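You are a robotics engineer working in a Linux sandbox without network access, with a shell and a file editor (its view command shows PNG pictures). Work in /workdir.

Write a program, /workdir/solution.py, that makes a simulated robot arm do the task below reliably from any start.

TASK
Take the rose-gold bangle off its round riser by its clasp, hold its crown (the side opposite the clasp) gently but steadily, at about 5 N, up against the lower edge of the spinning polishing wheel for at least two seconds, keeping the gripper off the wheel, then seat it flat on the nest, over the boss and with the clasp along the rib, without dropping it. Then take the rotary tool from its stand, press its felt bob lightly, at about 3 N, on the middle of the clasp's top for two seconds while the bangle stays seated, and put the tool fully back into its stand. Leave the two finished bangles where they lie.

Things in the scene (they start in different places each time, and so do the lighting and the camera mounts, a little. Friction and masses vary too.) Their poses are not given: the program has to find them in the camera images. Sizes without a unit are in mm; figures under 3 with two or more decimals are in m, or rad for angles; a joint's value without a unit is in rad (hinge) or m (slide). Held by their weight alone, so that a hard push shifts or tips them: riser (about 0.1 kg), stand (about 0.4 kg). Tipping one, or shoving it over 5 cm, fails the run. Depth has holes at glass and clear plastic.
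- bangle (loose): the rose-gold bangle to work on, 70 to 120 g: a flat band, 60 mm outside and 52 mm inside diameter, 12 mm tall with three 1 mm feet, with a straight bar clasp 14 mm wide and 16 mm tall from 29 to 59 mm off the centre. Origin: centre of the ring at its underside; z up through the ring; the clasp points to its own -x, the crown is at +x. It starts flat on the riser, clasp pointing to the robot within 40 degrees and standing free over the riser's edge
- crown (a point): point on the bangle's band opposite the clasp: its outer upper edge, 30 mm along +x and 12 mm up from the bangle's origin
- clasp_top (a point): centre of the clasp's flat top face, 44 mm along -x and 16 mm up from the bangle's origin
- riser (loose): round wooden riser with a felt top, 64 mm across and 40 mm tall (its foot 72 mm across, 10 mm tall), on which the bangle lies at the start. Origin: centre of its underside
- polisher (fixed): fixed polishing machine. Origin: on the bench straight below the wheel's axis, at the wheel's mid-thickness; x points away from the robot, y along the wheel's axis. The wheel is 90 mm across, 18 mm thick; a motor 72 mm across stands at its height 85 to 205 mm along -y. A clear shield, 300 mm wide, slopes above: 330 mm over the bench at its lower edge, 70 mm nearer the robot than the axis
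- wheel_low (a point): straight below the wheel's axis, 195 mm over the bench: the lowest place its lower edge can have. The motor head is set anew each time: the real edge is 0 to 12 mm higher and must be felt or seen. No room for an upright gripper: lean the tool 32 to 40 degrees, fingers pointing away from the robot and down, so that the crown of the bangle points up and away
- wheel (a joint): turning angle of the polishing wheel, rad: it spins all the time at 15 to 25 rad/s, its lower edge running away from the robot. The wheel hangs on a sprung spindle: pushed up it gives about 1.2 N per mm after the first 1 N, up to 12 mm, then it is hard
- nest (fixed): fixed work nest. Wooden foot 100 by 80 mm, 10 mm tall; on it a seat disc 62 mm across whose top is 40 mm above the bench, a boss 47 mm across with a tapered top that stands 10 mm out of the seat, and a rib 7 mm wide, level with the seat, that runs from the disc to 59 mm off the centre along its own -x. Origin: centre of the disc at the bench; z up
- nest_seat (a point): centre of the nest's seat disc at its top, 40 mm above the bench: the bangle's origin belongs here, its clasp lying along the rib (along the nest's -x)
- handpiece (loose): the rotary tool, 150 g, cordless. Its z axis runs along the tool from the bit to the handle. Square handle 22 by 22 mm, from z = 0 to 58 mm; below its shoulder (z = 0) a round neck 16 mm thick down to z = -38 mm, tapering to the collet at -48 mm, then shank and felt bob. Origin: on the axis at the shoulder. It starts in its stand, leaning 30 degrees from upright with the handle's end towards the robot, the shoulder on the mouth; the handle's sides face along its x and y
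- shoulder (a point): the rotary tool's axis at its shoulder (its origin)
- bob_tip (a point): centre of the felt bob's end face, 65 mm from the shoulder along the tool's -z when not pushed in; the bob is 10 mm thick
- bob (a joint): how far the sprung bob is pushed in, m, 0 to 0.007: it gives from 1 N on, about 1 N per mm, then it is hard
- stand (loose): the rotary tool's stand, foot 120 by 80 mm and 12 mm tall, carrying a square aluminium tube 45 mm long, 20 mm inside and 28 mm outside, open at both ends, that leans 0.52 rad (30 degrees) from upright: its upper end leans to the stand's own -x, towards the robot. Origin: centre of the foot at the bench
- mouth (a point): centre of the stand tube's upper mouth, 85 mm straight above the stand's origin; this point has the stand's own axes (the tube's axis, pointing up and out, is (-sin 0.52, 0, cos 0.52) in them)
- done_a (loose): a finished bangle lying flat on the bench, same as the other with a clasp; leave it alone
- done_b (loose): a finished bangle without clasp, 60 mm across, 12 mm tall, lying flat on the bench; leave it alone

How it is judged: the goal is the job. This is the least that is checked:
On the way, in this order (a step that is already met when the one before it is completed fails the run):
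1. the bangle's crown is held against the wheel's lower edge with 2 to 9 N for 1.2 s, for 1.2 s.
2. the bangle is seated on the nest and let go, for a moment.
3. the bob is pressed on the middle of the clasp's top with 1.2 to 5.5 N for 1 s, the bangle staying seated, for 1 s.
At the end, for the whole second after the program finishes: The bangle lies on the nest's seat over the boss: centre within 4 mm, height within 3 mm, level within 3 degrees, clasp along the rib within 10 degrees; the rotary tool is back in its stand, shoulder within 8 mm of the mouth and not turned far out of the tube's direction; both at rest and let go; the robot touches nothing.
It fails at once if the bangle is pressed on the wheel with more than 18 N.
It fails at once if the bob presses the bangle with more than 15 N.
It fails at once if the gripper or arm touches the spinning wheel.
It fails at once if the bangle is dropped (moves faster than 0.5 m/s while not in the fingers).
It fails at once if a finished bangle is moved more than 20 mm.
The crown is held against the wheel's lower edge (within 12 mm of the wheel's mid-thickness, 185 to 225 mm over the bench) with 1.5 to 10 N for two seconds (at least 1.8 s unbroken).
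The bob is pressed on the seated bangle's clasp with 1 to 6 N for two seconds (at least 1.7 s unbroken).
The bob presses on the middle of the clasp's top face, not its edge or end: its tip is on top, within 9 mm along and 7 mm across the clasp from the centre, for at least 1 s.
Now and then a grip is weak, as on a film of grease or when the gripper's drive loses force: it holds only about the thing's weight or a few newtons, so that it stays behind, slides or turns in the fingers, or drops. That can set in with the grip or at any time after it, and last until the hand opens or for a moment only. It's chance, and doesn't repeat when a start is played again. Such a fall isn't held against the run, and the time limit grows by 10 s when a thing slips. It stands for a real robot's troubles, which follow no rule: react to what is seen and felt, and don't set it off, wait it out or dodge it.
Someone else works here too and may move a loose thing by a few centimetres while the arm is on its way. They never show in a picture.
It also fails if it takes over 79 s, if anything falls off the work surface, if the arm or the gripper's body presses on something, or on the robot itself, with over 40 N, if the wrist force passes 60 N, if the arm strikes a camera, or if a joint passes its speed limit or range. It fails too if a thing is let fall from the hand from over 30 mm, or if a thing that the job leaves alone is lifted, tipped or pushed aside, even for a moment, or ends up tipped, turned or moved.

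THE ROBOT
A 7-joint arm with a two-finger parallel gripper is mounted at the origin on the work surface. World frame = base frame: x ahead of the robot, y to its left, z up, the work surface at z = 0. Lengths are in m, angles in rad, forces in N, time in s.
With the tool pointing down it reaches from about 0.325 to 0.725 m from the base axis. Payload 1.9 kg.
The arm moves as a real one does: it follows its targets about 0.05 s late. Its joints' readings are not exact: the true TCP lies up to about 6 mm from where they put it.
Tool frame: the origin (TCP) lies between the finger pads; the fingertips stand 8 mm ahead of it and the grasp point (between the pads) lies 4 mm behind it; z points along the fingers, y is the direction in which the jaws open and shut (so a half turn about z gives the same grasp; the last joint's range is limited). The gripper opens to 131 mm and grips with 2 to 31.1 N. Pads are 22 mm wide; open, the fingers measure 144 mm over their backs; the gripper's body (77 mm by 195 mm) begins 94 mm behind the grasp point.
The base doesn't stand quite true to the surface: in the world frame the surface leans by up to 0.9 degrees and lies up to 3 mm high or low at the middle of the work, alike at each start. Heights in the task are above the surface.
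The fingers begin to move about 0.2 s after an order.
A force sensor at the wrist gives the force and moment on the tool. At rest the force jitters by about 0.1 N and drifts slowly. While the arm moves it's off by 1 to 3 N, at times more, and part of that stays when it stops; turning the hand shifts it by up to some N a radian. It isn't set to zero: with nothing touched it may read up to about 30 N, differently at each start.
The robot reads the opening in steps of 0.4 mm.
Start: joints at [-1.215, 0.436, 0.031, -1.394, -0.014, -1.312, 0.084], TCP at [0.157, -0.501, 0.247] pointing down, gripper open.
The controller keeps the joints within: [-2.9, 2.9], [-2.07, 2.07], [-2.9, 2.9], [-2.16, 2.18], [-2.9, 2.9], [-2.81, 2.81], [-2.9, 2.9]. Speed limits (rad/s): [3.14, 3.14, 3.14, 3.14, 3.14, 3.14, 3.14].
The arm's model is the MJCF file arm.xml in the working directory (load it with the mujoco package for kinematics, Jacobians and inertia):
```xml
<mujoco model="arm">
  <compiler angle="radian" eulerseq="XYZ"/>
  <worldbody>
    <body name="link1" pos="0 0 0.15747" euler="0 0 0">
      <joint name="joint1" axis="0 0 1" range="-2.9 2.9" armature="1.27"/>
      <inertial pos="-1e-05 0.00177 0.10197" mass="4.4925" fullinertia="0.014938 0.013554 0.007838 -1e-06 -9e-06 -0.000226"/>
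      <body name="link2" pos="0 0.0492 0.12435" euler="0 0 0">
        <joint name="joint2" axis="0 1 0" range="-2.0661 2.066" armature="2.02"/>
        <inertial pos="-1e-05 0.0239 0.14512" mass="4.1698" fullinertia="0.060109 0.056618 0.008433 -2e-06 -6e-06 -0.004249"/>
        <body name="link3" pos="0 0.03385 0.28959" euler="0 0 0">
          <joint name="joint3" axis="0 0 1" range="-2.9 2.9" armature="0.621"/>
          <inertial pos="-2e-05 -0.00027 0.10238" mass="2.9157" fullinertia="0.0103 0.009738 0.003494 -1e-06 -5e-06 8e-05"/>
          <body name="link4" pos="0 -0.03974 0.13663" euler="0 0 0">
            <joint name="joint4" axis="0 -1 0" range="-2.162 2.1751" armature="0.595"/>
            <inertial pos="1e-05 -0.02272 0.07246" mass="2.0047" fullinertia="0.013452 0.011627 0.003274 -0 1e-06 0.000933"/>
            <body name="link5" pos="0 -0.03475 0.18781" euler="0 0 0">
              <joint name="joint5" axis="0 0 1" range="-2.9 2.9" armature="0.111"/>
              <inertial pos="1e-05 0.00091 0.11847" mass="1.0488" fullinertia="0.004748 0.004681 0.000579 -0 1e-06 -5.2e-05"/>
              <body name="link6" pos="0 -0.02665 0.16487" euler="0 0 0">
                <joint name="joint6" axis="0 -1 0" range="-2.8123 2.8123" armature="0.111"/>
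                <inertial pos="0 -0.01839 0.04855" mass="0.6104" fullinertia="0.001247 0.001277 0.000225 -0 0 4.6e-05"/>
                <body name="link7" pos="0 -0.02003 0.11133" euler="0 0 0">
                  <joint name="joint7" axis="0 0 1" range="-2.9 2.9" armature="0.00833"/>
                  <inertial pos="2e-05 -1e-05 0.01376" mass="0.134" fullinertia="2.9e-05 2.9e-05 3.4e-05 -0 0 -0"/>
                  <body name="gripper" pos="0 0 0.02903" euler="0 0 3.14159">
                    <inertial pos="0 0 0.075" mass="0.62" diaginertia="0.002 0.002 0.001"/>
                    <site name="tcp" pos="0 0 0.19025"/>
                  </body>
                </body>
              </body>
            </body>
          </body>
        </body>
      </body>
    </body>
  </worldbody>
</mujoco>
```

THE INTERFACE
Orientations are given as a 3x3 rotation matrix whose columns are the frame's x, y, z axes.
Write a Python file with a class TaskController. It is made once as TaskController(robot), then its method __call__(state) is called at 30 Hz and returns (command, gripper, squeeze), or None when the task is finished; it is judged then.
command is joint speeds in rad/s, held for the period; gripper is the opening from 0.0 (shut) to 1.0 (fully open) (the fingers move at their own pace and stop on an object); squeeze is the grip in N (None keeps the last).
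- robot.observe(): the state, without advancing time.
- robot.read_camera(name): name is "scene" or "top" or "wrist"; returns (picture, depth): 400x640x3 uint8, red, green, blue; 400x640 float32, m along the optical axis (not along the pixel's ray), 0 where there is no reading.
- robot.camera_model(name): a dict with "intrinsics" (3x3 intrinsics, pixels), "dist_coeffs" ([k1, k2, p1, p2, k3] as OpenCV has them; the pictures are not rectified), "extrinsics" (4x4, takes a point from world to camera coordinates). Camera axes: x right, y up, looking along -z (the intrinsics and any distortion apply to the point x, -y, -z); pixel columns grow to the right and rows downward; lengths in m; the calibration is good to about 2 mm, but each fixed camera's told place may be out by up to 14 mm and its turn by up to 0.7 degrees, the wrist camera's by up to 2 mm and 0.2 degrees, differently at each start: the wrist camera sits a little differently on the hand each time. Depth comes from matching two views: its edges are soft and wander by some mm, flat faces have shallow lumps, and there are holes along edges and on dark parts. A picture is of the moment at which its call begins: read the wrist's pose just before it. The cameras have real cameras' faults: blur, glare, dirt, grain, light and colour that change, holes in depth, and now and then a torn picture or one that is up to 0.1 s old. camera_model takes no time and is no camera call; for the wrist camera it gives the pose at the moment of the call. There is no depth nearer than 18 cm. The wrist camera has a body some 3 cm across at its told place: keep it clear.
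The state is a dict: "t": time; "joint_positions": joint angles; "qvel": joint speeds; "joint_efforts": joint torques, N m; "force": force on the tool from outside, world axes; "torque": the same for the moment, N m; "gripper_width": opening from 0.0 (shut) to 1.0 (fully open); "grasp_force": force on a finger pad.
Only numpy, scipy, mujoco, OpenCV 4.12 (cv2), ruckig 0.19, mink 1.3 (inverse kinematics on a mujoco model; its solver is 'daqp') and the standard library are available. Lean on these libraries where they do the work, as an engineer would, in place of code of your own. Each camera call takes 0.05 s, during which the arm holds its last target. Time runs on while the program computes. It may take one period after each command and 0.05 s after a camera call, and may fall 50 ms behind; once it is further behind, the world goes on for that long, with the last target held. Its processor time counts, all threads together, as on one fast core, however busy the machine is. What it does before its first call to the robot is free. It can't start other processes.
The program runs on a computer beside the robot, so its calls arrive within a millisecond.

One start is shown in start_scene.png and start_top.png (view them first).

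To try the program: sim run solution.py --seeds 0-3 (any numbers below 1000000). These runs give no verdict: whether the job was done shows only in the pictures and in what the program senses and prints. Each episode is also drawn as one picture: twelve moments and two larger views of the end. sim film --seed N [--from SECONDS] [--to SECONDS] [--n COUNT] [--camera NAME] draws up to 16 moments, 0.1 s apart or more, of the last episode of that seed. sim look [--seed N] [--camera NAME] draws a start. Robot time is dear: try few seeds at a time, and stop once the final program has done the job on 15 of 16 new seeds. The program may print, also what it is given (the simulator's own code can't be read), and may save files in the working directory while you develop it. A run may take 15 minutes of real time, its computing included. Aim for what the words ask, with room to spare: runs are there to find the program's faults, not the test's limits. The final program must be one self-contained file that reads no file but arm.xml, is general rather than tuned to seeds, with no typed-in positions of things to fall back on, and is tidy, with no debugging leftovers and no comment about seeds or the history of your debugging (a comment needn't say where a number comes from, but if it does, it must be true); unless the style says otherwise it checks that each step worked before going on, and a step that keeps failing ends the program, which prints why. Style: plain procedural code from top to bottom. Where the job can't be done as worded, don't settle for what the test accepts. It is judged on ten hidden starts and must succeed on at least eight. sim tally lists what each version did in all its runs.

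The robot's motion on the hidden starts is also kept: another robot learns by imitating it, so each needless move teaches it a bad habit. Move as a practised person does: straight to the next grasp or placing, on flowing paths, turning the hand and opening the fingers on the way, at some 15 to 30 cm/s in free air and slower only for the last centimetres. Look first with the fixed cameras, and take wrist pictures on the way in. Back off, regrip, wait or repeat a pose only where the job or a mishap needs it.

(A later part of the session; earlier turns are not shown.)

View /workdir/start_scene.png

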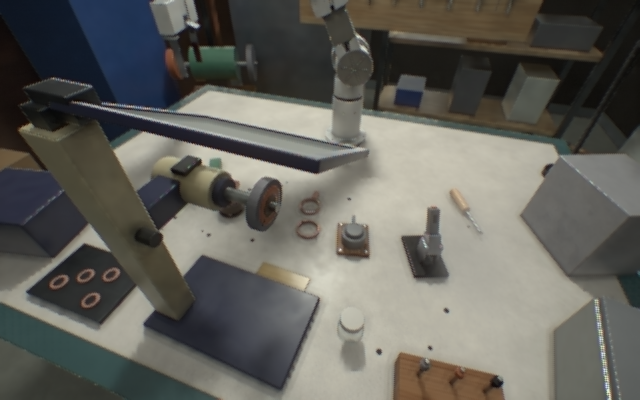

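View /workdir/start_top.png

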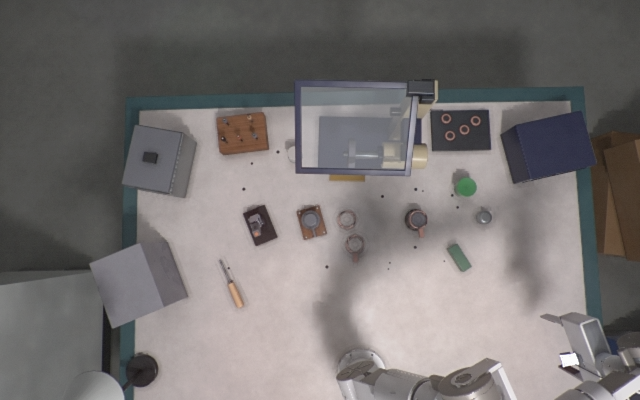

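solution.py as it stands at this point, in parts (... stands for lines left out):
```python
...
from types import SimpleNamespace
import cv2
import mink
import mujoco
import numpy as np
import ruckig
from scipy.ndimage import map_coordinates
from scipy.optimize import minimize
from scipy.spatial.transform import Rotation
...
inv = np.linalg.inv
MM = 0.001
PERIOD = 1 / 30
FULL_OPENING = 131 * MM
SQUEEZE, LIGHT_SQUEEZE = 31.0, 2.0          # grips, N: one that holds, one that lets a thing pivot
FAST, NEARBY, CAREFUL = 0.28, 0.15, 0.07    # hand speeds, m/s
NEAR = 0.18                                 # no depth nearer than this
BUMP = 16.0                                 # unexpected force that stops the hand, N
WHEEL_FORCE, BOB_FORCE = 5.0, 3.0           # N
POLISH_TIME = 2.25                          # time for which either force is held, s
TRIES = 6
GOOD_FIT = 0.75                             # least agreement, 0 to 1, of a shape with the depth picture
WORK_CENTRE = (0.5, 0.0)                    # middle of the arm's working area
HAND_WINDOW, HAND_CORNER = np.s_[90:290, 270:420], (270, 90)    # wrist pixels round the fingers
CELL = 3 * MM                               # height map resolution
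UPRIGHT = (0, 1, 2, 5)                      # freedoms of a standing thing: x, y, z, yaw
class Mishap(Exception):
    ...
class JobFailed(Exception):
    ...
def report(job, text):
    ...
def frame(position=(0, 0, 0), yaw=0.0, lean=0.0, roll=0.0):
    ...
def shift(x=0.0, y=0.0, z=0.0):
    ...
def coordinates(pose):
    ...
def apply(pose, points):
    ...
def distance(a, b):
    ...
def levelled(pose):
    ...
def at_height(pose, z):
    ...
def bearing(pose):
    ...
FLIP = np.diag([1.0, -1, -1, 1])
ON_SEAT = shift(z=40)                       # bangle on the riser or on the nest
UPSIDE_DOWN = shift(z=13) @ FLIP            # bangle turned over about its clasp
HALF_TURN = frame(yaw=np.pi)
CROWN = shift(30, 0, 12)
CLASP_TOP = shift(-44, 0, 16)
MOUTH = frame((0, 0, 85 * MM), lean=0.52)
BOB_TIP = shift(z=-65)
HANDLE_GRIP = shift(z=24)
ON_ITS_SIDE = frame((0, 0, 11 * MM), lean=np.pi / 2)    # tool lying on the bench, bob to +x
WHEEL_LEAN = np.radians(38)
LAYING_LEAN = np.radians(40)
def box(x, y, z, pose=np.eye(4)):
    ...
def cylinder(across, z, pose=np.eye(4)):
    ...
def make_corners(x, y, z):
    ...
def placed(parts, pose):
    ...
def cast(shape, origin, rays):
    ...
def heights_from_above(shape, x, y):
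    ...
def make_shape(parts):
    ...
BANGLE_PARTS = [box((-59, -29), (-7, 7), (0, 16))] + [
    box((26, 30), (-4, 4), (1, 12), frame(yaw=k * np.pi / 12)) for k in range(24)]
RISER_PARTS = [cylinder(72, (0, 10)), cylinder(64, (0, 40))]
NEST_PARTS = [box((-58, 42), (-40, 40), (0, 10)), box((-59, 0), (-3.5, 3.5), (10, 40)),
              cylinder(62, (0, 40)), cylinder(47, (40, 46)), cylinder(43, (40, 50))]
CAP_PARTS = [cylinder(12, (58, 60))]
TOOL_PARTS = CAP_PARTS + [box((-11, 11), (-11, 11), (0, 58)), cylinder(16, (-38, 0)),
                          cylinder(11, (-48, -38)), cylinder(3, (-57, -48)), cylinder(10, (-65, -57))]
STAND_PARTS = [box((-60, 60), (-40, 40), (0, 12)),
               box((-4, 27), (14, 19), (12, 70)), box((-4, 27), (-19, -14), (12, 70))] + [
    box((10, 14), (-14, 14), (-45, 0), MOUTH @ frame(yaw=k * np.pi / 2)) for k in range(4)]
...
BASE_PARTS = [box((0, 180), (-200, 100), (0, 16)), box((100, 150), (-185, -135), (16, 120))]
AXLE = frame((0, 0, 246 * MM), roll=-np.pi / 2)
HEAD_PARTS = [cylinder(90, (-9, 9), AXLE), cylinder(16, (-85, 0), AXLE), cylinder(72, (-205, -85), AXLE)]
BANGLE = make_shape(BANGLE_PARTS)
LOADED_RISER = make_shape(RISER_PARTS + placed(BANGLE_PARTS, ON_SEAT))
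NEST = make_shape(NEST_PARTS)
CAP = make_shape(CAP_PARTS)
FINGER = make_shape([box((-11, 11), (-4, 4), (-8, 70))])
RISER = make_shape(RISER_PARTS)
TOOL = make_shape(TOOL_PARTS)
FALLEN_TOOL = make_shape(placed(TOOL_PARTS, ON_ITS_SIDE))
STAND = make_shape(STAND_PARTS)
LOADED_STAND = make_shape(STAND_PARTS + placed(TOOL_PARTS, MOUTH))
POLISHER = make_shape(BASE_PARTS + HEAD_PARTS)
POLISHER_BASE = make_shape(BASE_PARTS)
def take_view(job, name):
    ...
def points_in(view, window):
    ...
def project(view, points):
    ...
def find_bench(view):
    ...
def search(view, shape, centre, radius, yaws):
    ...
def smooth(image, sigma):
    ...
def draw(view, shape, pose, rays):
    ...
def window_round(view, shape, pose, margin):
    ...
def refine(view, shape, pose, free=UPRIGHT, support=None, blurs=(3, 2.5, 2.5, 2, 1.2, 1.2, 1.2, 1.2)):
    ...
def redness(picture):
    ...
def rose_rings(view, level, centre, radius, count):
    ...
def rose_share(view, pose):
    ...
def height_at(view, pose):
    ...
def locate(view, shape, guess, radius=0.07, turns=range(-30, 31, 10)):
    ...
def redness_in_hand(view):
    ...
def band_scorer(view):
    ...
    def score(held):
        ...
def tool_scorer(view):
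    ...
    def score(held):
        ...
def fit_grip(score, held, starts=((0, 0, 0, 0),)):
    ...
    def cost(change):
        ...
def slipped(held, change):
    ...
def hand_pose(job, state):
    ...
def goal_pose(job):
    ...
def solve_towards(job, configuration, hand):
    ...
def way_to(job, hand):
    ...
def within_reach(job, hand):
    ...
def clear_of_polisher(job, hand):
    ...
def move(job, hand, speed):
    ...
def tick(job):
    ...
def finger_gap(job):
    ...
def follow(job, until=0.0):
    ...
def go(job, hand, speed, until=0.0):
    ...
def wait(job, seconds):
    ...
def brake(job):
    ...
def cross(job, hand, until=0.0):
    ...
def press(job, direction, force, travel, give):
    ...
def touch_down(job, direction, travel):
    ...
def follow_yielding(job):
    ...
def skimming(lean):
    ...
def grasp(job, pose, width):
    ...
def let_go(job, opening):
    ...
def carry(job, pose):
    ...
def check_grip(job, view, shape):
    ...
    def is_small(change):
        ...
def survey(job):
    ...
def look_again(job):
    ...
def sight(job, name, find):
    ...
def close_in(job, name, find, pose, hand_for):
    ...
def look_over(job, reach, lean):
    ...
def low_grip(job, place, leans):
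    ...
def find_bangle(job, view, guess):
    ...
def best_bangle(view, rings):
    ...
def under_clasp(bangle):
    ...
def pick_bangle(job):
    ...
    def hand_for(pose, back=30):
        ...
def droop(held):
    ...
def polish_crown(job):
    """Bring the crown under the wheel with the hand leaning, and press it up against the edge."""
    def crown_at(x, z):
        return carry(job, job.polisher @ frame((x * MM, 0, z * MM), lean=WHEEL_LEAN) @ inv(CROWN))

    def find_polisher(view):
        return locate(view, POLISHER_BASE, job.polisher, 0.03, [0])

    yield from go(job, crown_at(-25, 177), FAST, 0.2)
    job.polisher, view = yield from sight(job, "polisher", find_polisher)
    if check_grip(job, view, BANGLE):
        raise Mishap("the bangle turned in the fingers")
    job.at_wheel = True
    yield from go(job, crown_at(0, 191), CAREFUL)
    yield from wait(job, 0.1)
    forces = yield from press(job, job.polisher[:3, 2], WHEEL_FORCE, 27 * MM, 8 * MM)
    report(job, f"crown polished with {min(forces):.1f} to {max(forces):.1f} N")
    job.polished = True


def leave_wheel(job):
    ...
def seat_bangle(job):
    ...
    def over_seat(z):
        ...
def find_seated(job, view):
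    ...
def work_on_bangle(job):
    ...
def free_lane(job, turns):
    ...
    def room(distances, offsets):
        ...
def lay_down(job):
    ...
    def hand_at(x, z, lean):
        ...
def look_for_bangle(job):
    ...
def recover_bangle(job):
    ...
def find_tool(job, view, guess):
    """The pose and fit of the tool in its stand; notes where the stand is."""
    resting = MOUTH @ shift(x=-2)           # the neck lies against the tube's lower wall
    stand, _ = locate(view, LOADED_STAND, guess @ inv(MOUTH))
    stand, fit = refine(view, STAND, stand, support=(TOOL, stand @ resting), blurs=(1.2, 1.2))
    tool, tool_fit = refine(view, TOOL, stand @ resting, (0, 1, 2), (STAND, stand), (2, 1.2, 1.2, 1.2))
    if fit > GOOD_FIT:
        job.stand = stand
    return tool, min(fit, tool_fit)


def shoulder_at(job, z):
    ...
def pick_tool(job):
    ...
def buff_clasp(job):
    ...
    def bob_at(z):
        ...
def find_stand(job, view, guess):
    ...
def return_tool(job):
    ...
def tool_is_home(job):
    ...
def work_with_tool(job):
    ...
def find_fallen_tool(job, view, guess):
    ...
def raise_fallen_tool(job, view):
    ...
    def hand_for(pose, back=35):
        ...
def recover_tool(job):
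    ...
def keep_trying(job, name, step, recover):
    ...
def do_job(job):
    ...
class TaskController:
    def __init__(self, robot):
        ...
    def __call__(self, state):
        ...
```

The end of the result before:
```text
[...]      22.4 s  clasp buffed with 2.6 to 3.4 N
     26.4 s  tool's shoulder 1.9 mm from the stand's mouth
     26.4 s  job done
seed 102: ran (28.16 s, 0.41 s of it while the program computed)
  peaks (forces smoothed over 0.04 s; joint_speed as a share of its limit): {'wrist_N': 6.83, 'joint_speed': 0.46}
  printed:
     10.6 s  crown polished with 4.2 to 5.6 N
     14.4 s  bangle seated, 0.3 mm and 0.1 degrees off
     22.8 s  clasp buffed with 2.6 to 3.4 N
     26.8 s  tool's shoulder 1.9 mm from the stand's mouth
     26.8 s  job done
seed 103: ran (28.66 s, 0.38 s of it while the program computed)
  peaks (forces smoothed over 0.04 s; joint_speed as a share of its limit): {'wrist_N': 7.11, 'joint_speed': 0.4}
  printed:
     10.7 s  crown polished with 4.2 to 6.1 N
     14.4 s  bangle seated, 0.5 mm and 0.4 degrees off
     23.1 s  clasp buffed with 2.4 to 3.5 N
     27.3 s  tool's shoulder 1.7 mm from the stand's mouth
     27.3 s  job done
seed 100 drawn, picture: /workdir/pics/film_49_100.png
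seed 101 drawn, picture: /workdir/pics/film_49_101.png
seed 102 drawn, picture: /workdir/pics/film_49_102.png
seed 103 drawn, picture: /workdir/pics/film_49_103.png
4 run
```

```bash
cd /workdir && sim film --seed 100 --from 6.5 --to 9 --n 12
```

View /workdir/pics/film_49_100.png

```text
picture: /workdir/pics/part_2_100.png
```

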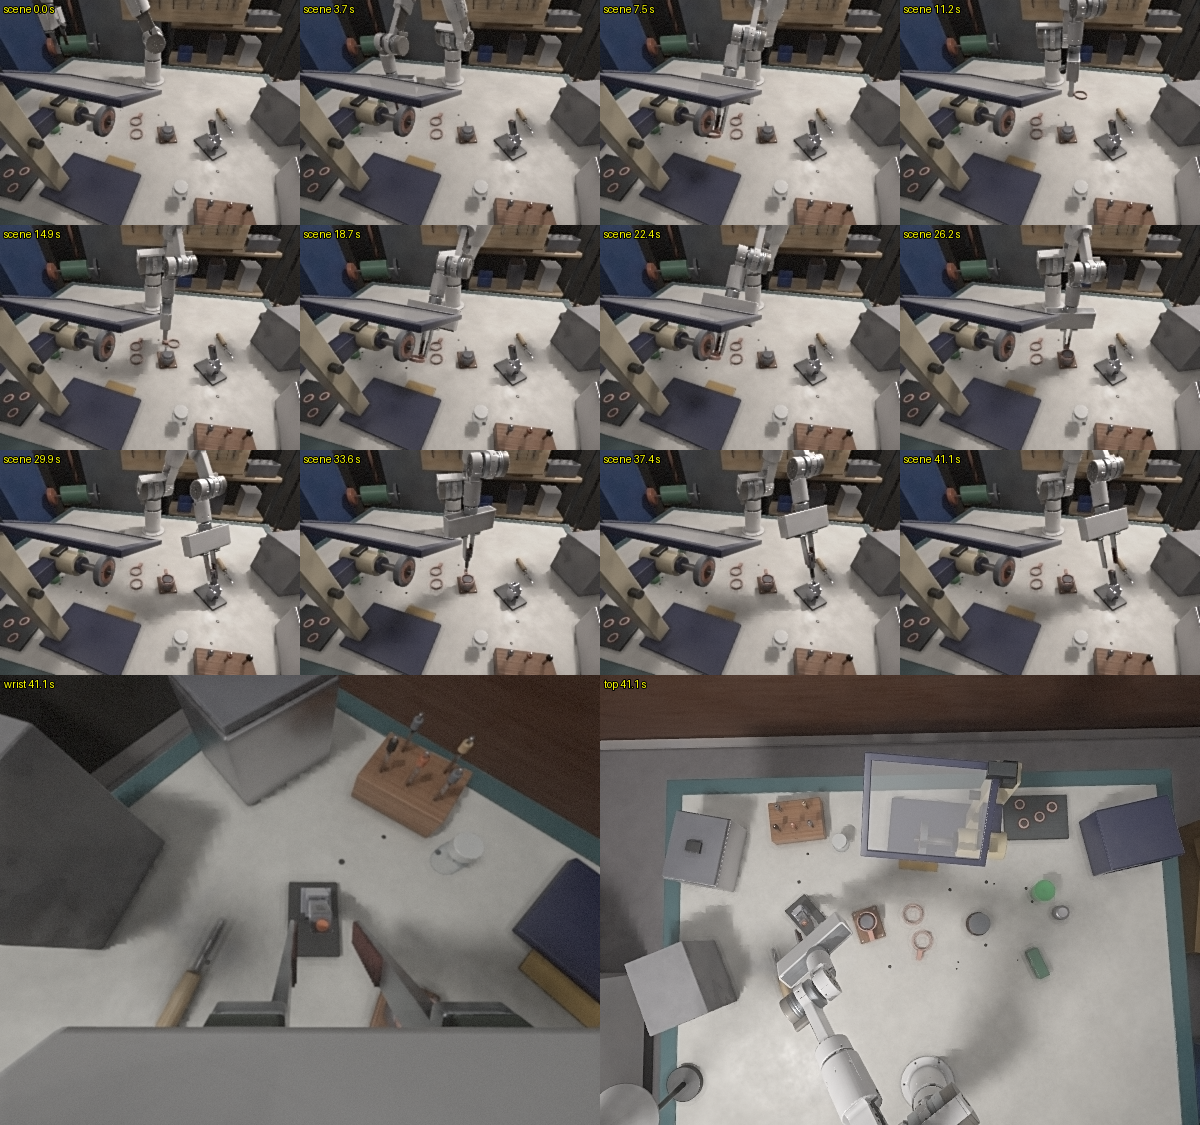

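View /workdir/pics/part_2_100.png

```bash
cd /workdir && sim film --seed 100 --from 6.5 --to 9 --n 12 --camera wrist
```

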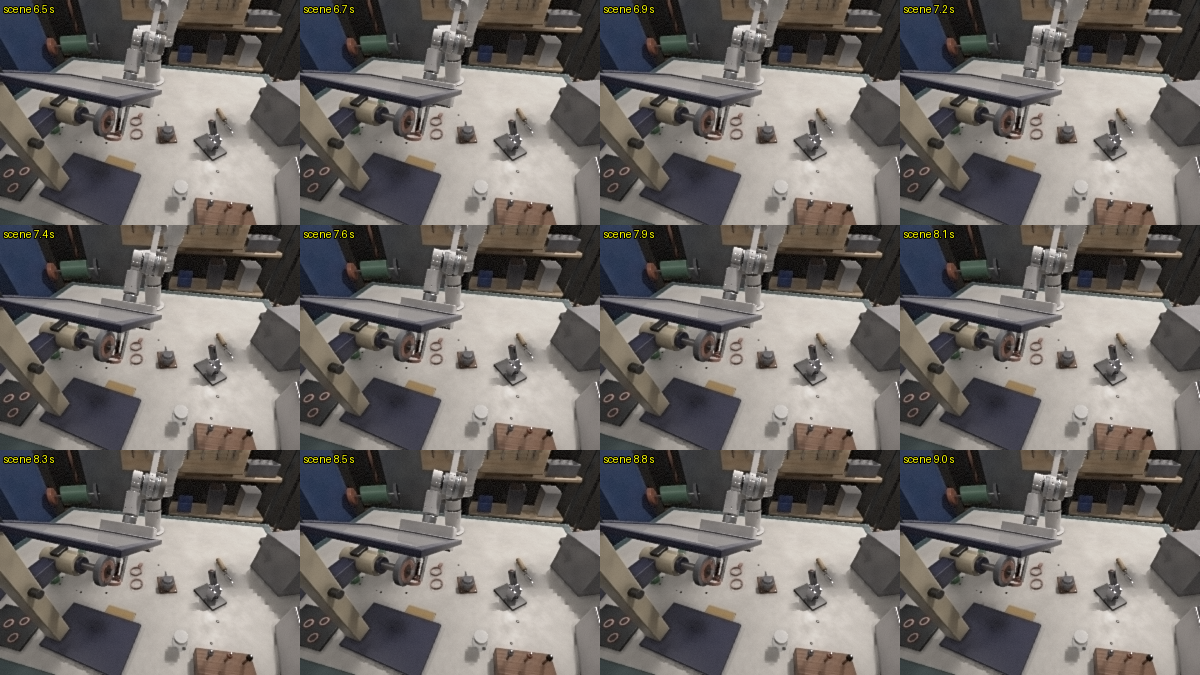

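```text
picture: /workdir/pics/part_3_100.png
```

View /workdir/pics/part_3_100.png

```bash
cd /workdir && cat pl.py; sh -c 'cat v3.py hook.py > dev.py; sim run dev.py --seeds 100' | cut -c1-150
```

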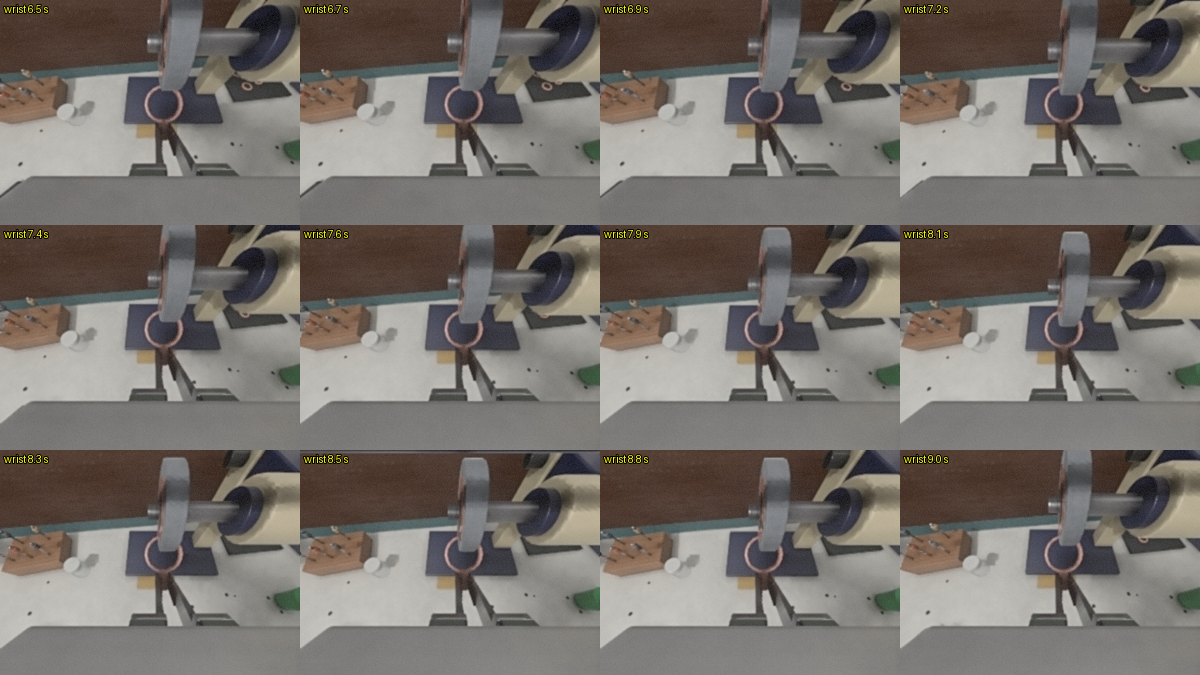

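```text
import pickle,sys,numpy as np,cv2
from u import hm,cloud
def plot(f):
    log,pics,notes=pickle.load(open(f'data/{f}.pkl','rb'))
    t=np.array([l[0]['t'] for l in log]);F=np.array([l[0]['force'] for l in log]);F-=F[0];Tq=np.array([l[0]['torque'] for l in log]);Tq-=Tq[0]
    W=1800;im=np.full((420,W,3),255,np.uint8);X=(t/t[-1]*(W-1)).astype(int)
    for k in range(-10,11,2):cv2.line(im,(0,150-k*14),(W,150-k*14),(225,)*3 if k else (150,)*3)
    for s in range(int(t[-1])+1):x=int(s/t[-1]*W);cv2.line(im,(x,0),(x,420),(225,)*3);cv2.putText(im,str(s),(x,415),0,.4,(0,0,0))
    L=lambda y,c:cv2.polylines(im,[np.c_[X,y].astype(np.int32)],False,c)
    for i,c in enumerate([(0,0,255),(0,160,0),(255,0,0)]):L(150-F[:,i]*14,c)
    L(400-np.array([l[0]['grasp_force'] for l in log])*3,(0,0,0));L(400-np.array([l[0]['gripper_width'] for l in log])*131*2,(200,0,200))
    v=np.r_[0,np.linalg.norm(np.diff([l[2][:3] for l in log],axis=0),axis=1)/np.diff(t)];L(400-v*300,(0,160,200))
    return im
def tiles(f,t0=0,t1=99):
    log,pics,notes=pickle.load(open(f'data/{f}.pkl','rb'));o=[]
    for t,name,m,im,d,hand in pics:
        if name!='wrist' or not t0<=t<=t1:continue
        s=np.s_[110:270,275:405];a=cv2.resize((255*(im[s][...,::-1]/255.)**.7).astype(np.uint8),None,fx=2,fy=2,interpolation=cv2.INTER_CUBIC)
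        b=cv2.applyColorMap(np.clip((d[s]-.17)/.2*255,0,255).astype(np.uint8),cv2.COLORMAP_TURBO);b[d[s]==0]=0
        cv2.putText(a,'%.1f'%t,(2,14),0,.5,(0,255,255));o.append(np.vstack([a,cv2.resize(b,None,fx=2,fy=2,interpolation=0)]))
    while len(o)%7:o.append(o[0]*0)
    return np.vstack([np.hstack(o[i:i+7]) for i in range(0,len(o),7)])
if __name__=='__main__':
    cv2.imwrite('pics/a.png',np.vstack([plot(f) for f in sys.argv[1:]]));cv2.imwrite('pics/b.png',tiles(sys.argv[1]))
seed 100: ran (28.43 s, 0.48 s of it while the program computed)
  peaks (forces smoothed over 0.04 s; joint_speed as a share of its limit): {'wrist_N': 7.16, 'joint_speed': 0.43}
  printed:
     0.00 nest      [ 491.3  173.3    7.9 |  14.5  -0.6  -0.5] 0.9767
     0.00 stand     [ 513.3  359.7    5.0 |  41.9  -0.8  -0.1] 0.9592
     0.00 polisher  [ 687.5   11.1    7.7 |  -6.5  -0.4  -0.7] 0.9505
     0.00 finished  [ 498.0   11.5    0.0 |  24.0  -0.0   0.0] 0.0
     0.00 finished  [ 420.0  -14.0    0.0 | -12.0  -0.0   0.0] 0.0
     0.00 bangle    [ 469.5 -182.0   40.0 |  12.0  -0.0   0.0] 0.0
     2.48 bangle    [ 470.7 -160.7   40.9 |  11.2  -0.6  -0.2] 0.9502
     3.03 bangle    [ 470.8 -160.3   40.2 |  11.2  -0.6  -0.2] 0.9675
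     4.45 grip      [  -0.8    0.8    0.2 |   0.0   0.1   0.0] 0.7663
     5.80 polisher  [ 680.8   10.8   -4.4 |  -6.1  -0.6  -0.6] 0.9121
     5.80 grip      [  -0.7   -0.2    0.1 |   0.0  -1.7   0.0] 0.9933
    10.68 pressed   [   0.1   -0.6  212.7 |   0.1  38.0  -0.2] 1.0
    12.08 nest      [ 481.5  173.0   -2.8 |  17.5  -0.8  -0.2] 0.9831
    12.08 grip      [  -1.3   -0.2   -0.0 |   0.0  -2.4   0.0] 0.7233
    12.53 nest      [ 481.8  173.1   -2.7 |  17.8  -0.8  -0.1] 0.9797
    14.42 seated bangle [   0.1    0.4   -0.1 |  -0.1  -0.0  -0.0] 0.9593
    15.67 tool      [ 500.1  357.2   79.5 |  40.9  29.0  -0.0] 0.9605
    16.12 tool      [ 500.4  357.8   79.2 |  40.5  28.9  -0.1] 0.9414
    17.60 grip      [   0.2   -0.1    1.7 |   0.0   0.1   0.0] 1.0323
    19.05 grip      [  -0.0   -0.1    0.8 |   0.0   0.9   0.0] 1.0395
    19.70 seated bangle [   0.0    0.9    0.3 |   0.8  -0.0   0.0] 0.8503
    19.70 grip      [  -0.3   -0.0    0.2 |   0.0   1.3   0.0] 1.0343
    22.98 pressed   [   0.1   -1.2   -2.4 |  22.9   0.8  -0.3] 1.0
    24.02 stand     [ 500.2  357.5   -4.9 |  40.5  -0.8  -0.0] 0.8938
    24.02 grip      [   0.0   -0.4    0.5 |   0.0   1.7   0.0] 1.0409
    24.43 stand     [ 500.6  357.4   -5.0 |  41.5  -0.8  -0.0] 0.9074
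    27.08 tool      [ 502.0  357.2   79.0 |  41.5  28.9  -0.1] 0.9296
    27.08 end       [  -2.0   -0.8    0.2 |   0.0  -0.0  -0.0] 1.0
    data/r8392.pkl
seed 100 drawn, picture: /workdir/pics/film_50_100.png
1 run
```

```bash
cd /workdir && cat > pr.py <<'E'
import pickle,sys,numpy as np
log,pics,notes=pickle.load(open(sys.argv[1],'rb'))
t0,t1=float(sys.argv[2]),float(sys.argv[3])
L=[l for l in log if t0<=l[0]['t']<=t1]
F0=L[0][0]['force'];z0=L[0][1][2]
for l in L[::2]:print('%.2f z %.1f F %s g %.1f'%(l[0]['t'],(l[1][2]-z0)*1e3,np.round(l[0]['force']-F0,1),l[0]['grasp_force']))
E
python pr.py data/r8392.pkl 6.7 10.8
```

```text
6.72 z 0.0 F [0. 0. 0.] g 30.8
6.78 z 0.8 F [-0.2  0.   0.1] g 30.8
6.85 z 1.8 F [-0.1  0.1 -0.2] g 30.8
6.92 z 2.8 F [-0.7  0.3 -0.3] g 30.8
6.98 z 3.8 F [-0.   0.1  0. ] g 30.8
7.05 z 4.7 F [-0.  -0.3 -0.7] g 30.8
7.12 z 5.7 F [ 0.1  0.1 -0.7] g 30.8
7.18 z 6.7 F [-0.2 -0.2 -0.3] g 30.8
7.25 z 7.7 F [-0.3 -0.4 -0.4] g 30.8
7.32 z 8.7 F [-0.2 -0.3  0. ] g 30.8
7.38 z 9.7 F [ 0.1  0.  -0.9] g 30.8
7.45 z 10.7 F [-0.2  0.3 -0.5] g 30.8
7.52 z 11.7 F [ 0.3 -0.3 -0.2] g 30.8
7.58 z 12.7 F [ 0.  -0.1 -0.2] g 30.8
7.65 z 13.7 F [-0.6 -0.2 -0.4] g 30.8
7.72 z 14.7 F [ 0.1  0.2 -0.7] g 30.8
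7.78 z 15.7 F [-0.1 -0.3 -0.3] g 30.8
7.85 z 16.7 F [-0.2  0.1 -0.3] g 30.8
7.92 z 17.7 F [ 0.2 -0.1 -0.6] g 30.8
7.98 z 18.7 F [ 0.3 -0.  -0.9] g 30.8
8.05 z 19.6 F [ 0.3  0.3 -1.5] g 30.8
8.12 z 20.3 F [ 0.  -0.  -2.4] g 30.8
8.18 z 20.9 F [ 0.1 -0.1 -2.7] g 30.9
8.25 z 21.4 F [ 0.4 -0.2 -3. ] g 30.8
8.32 z 21.9 F [ 0.6 -0.2 -3.5] g 30.8
8.38 z 22.2 F [ 0.6 -0.2 -4. ] g 30.9
8.45 z 22.4 F [ 0.9 -0.1 -4.6] g 30.9
8.52 z 22.5 F [ 1.  -0.1 -4.5] g 30.9
8.58 z 22.6 F [ 0.9  0.1 -5.1] g 30.9
8.65 z 22.7 F [ 0.9  0.3 -5.3] g 30.9
8.72 z 22.7 F [ 1.4  0.  -5.4] g 30.9
8.78 z 22.6 F [ 0.9 -0.1 -5.5] g 30.9
8.85 z 22.5 F [ 0.9 -0.2 -5.9] g 30.9
8.92 z 22.4 F [ 1.  -0.2 -5.4] g 30.9
8.98 z 22.3 F [ 1.1 -0.1 -5.5] g 30.9
9.05 z 22.2 F [ 1.   0.1 -5.5] g 30.9
9.12 z 22.1 F [ 0.8 -0.1 -6.1] g 30.9
9.18 z 22.0 F [ 1.1  0.1 -5.9] g 30.9
9.25 z 21.8 F [ 1.2  0.2 -5.7] g 30.9
9.32 z 21.7 F [ 1.2 -0.4 -6. ] g 30.9
9.38 z 21.5 F [ 1.1  0.1 -5.8] g 30.9
9.45 z 21.4 F [ 1.1  0.1 -5.6] g 30.9
9.52 z 21.2 F [ 1.1  0.2 -5.7] g 30.9
9.58 z 21.1 F [ 1.6 -0.2 -5.6] g 30.9
9.65 z 21.0 F [ 0.9  0.1 -5.3] g 30.9
9.72 z 20.9 F [ 0.8 -0.2 -4.9] g 30.9
9.78 z 20.9 F [ 0.8  0.2 -5. ] g 30.9
9.85 z 20.9 F [ 0.8 -0.  -5.1] g 30.9
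9.92 z 20.9 F [ 0.7  0.  -5.1] g 30.9
9.98 z 20.9 F [ 0.7  0.2 -4.7] g 30.9
10.05 z 21.0 F [ 0.8  0.1 -4.6] g 30.9
10.12 z 21.1 F [ 0.8 -0.1 -4.9] g 30.9
10.18 z 21.1 F [ 0.7  0.2 -4.9] g 30.9
10.25 z 21.2 F [ 0.7 -0.1 -4.9] g 30.9
10.32 z 21.2 F [ 0.8 -0.  -5. ] g 30.9
10.38 z 21.2 F [ 0.7  0.  -4.5] g 30.9
10.45 z 21.3 F [ 0.8 -0.  -4.4] g 30.9
10.52 z 21.4 F [ 1.  -0.3 -4.5] g 30.9
10.58 z 21.5 F [ 0.7  0.  -4.4] g 30.9
10.65 z 21.6 F [ 0.9  0.1 -4.5] g 30.9
10.72 z -0.3 F [ 0.9  0.  -4.9] g 30.9
10.78 z -0.3 F [ 1.  -0.1 -4.4] g 30.9
```

```bash
cd /workdir && sim film --seed 100 --from 6.5 --to 9 --n 12 --camera wrist && python - <<'E'
import cv2,numpy as np
rows=[]
for f in ('part_3_100','part_4_100'):
    im=cv2.imread(f'pics/{f}.png');T=[im[r*225:(r+1)*225,c*300:(c+1)*300] for r in range(3) for c in range(4)]
    rows.append(np.hstack([cv2.resize(T[k][0:150,135:200],None,fx=4,fy=4,interpolation=cv2.INTER_CUBIC) for k in (0,5,6,7,8,9,11)]))
cv2.imwrite('pics/a.png',np.vstack(rows))
E
```

View /workdir/pics/a.png

```text
picture: /workdir/pics/part_4_100.png
```

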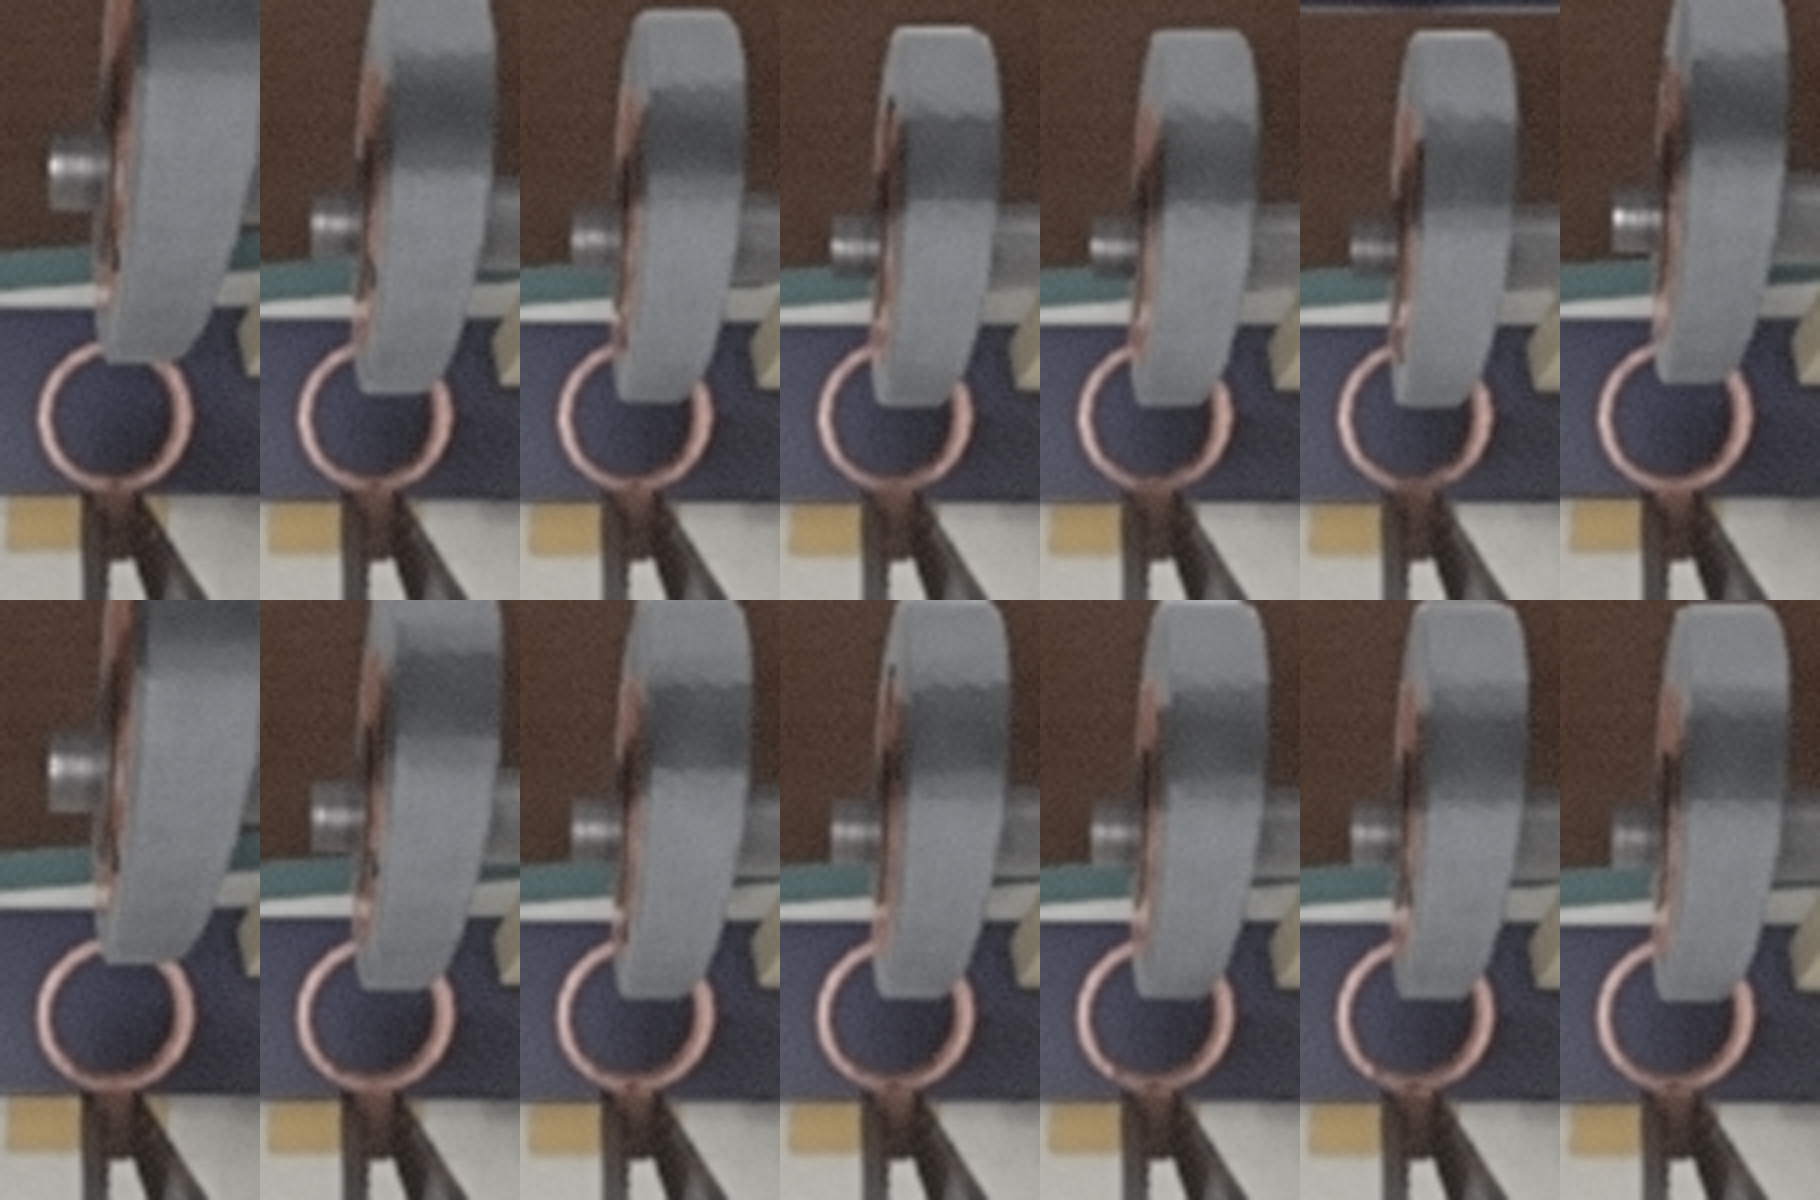

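```bash
cd /workdir && sed -i 's/WHEEL_FORCE, 27 \* MM, 8 \* MM/WHEEL_FORCE, 34 * MM, 8 * MM/; s/in its stand; notes where the stand is\./in its stand; also updates the stand'"'"'s pose./' solution.py && grep -n "34 \* MM\|also updates" solution.py && sim run solution.py --seeds 104-109 | grep -v "drawn\|printed"
```

```text
859:    forces = yield from press(job, job.polisher[:3, 2], WHEEL_FORCE, 34 * MM, 8 * MM)
1010:    """The pose and fit of the tool in its stand; also updates the stand's pose."""
seed 104: ran (32.55 s, 0.55 s of it while the program computed)
  peaks (forces smoothed over 0.04 s; joint_speed as a share of its limit): {'wrist_N': 8.37, 'joint_speed': 0.45}
     10.3 s  crown polished with 4.1 to 5.7 N
     14.1 s  bangle seated, 0.5 mm and 0.5 degrees off
     17.2 s  work with the tool: the grip lost its force
     27.1 s  clasp buffed with 2.6 to 3.5 N
     31.2 s  tool's shoulder 2.0 mm from the stand's mouth
     31.2 s  job done
seed 105: ran (28.14 s, 0.46 s of it while the program computed)
  peaks (forces smoothed over 0.04 s; joint_speed as a share of its limit): {'wrist_N': 6.74, 'joint_speed': 0.41}
     10.5 s  crown polished with 4.2 to 5.9 N
     14.2 s  bangle seated, 0.3 mm and 0.2 degrees off
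     22.8 s  clasp buffed with 2.7 to 3.5 N
     26.8 s  tool's shoulder 2.1 mm from the stand's mouth
     26.8 s  job done
seed 106: ran (29.12 s, 0.43 s of it while the program computed)
  peaks (forces smoothed over 0.04 s; joint_speed as a share of its limit): {'wrist_N': 10.74, 'joint_speed': 0.39}
     11.1 s  crown polished with 4.0 to 5.9 N
     15.0 s  bangle seated, 0.3 mm and 1.0 degrees off
     23.7 s  clasp buffed with 2.7 to 3.7 N
     27.8 s  tool's shoulder 2.0 mm from the stand's mouth
     27.8 s  job done
seed 107: ran (28.07 s, 0.57 s of it while the program computed)
  peaks (forces smoothed over 0.04 s; joint_speed as a share of its limit): {'wrist_N': 7.09, 'joint_speed': 0.42}
     10.3 s  crown polished with 4.1 to 6.1 N
     14.2 s  bangle seated, 0.4 mm and 0.1 degrees off
     22.7 s  clasp buffed with 2.6 to 3.4 N
     26.7 s  tool's shoulder 1.4 mm from the stand's mouth
     26.7 s  job done
seed 108: ran (31.5 s, 0.48 s of it while the program computed)
  peaks (forces smoothed over 0.04 s; joint_speed as a share of its limit): {'wrist_N': 10.67, 'joint_speed': 0.4}
      4.2 s  work on the bangle: the grip lost its force
     13.8 s  crown polished with 4.1 to 6.2 N
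     17.8 s  bangle seated, 0.3 mm and 0.4 degrees off
     26.1 s  clasp buffed with 2.4 to 3.8 N
     30.1 s  tool's shoulder 2.1 mm from the stand's mouth
     30.1 s  job done
seed 109: ran (30.09 s, 0.44 s of it while the program computed)
  peaks (forces smoothed over 0.04 s; joint_speed as a share of its limit): {'wrist_N': 10.49, 'joint_speed': 0.4}
     12.3 s  crown polished with 4.0 to 5.8 N
     16.1 s  bangle seated, 0.5 mm and 1.2 degrees off
     24.6 s  clasp buffed with 2.5 to 3.5 N
     28.7 s  tool's shoulder 1.8 mm from the stand's mouth
     28.7 s  job done
6 run
```

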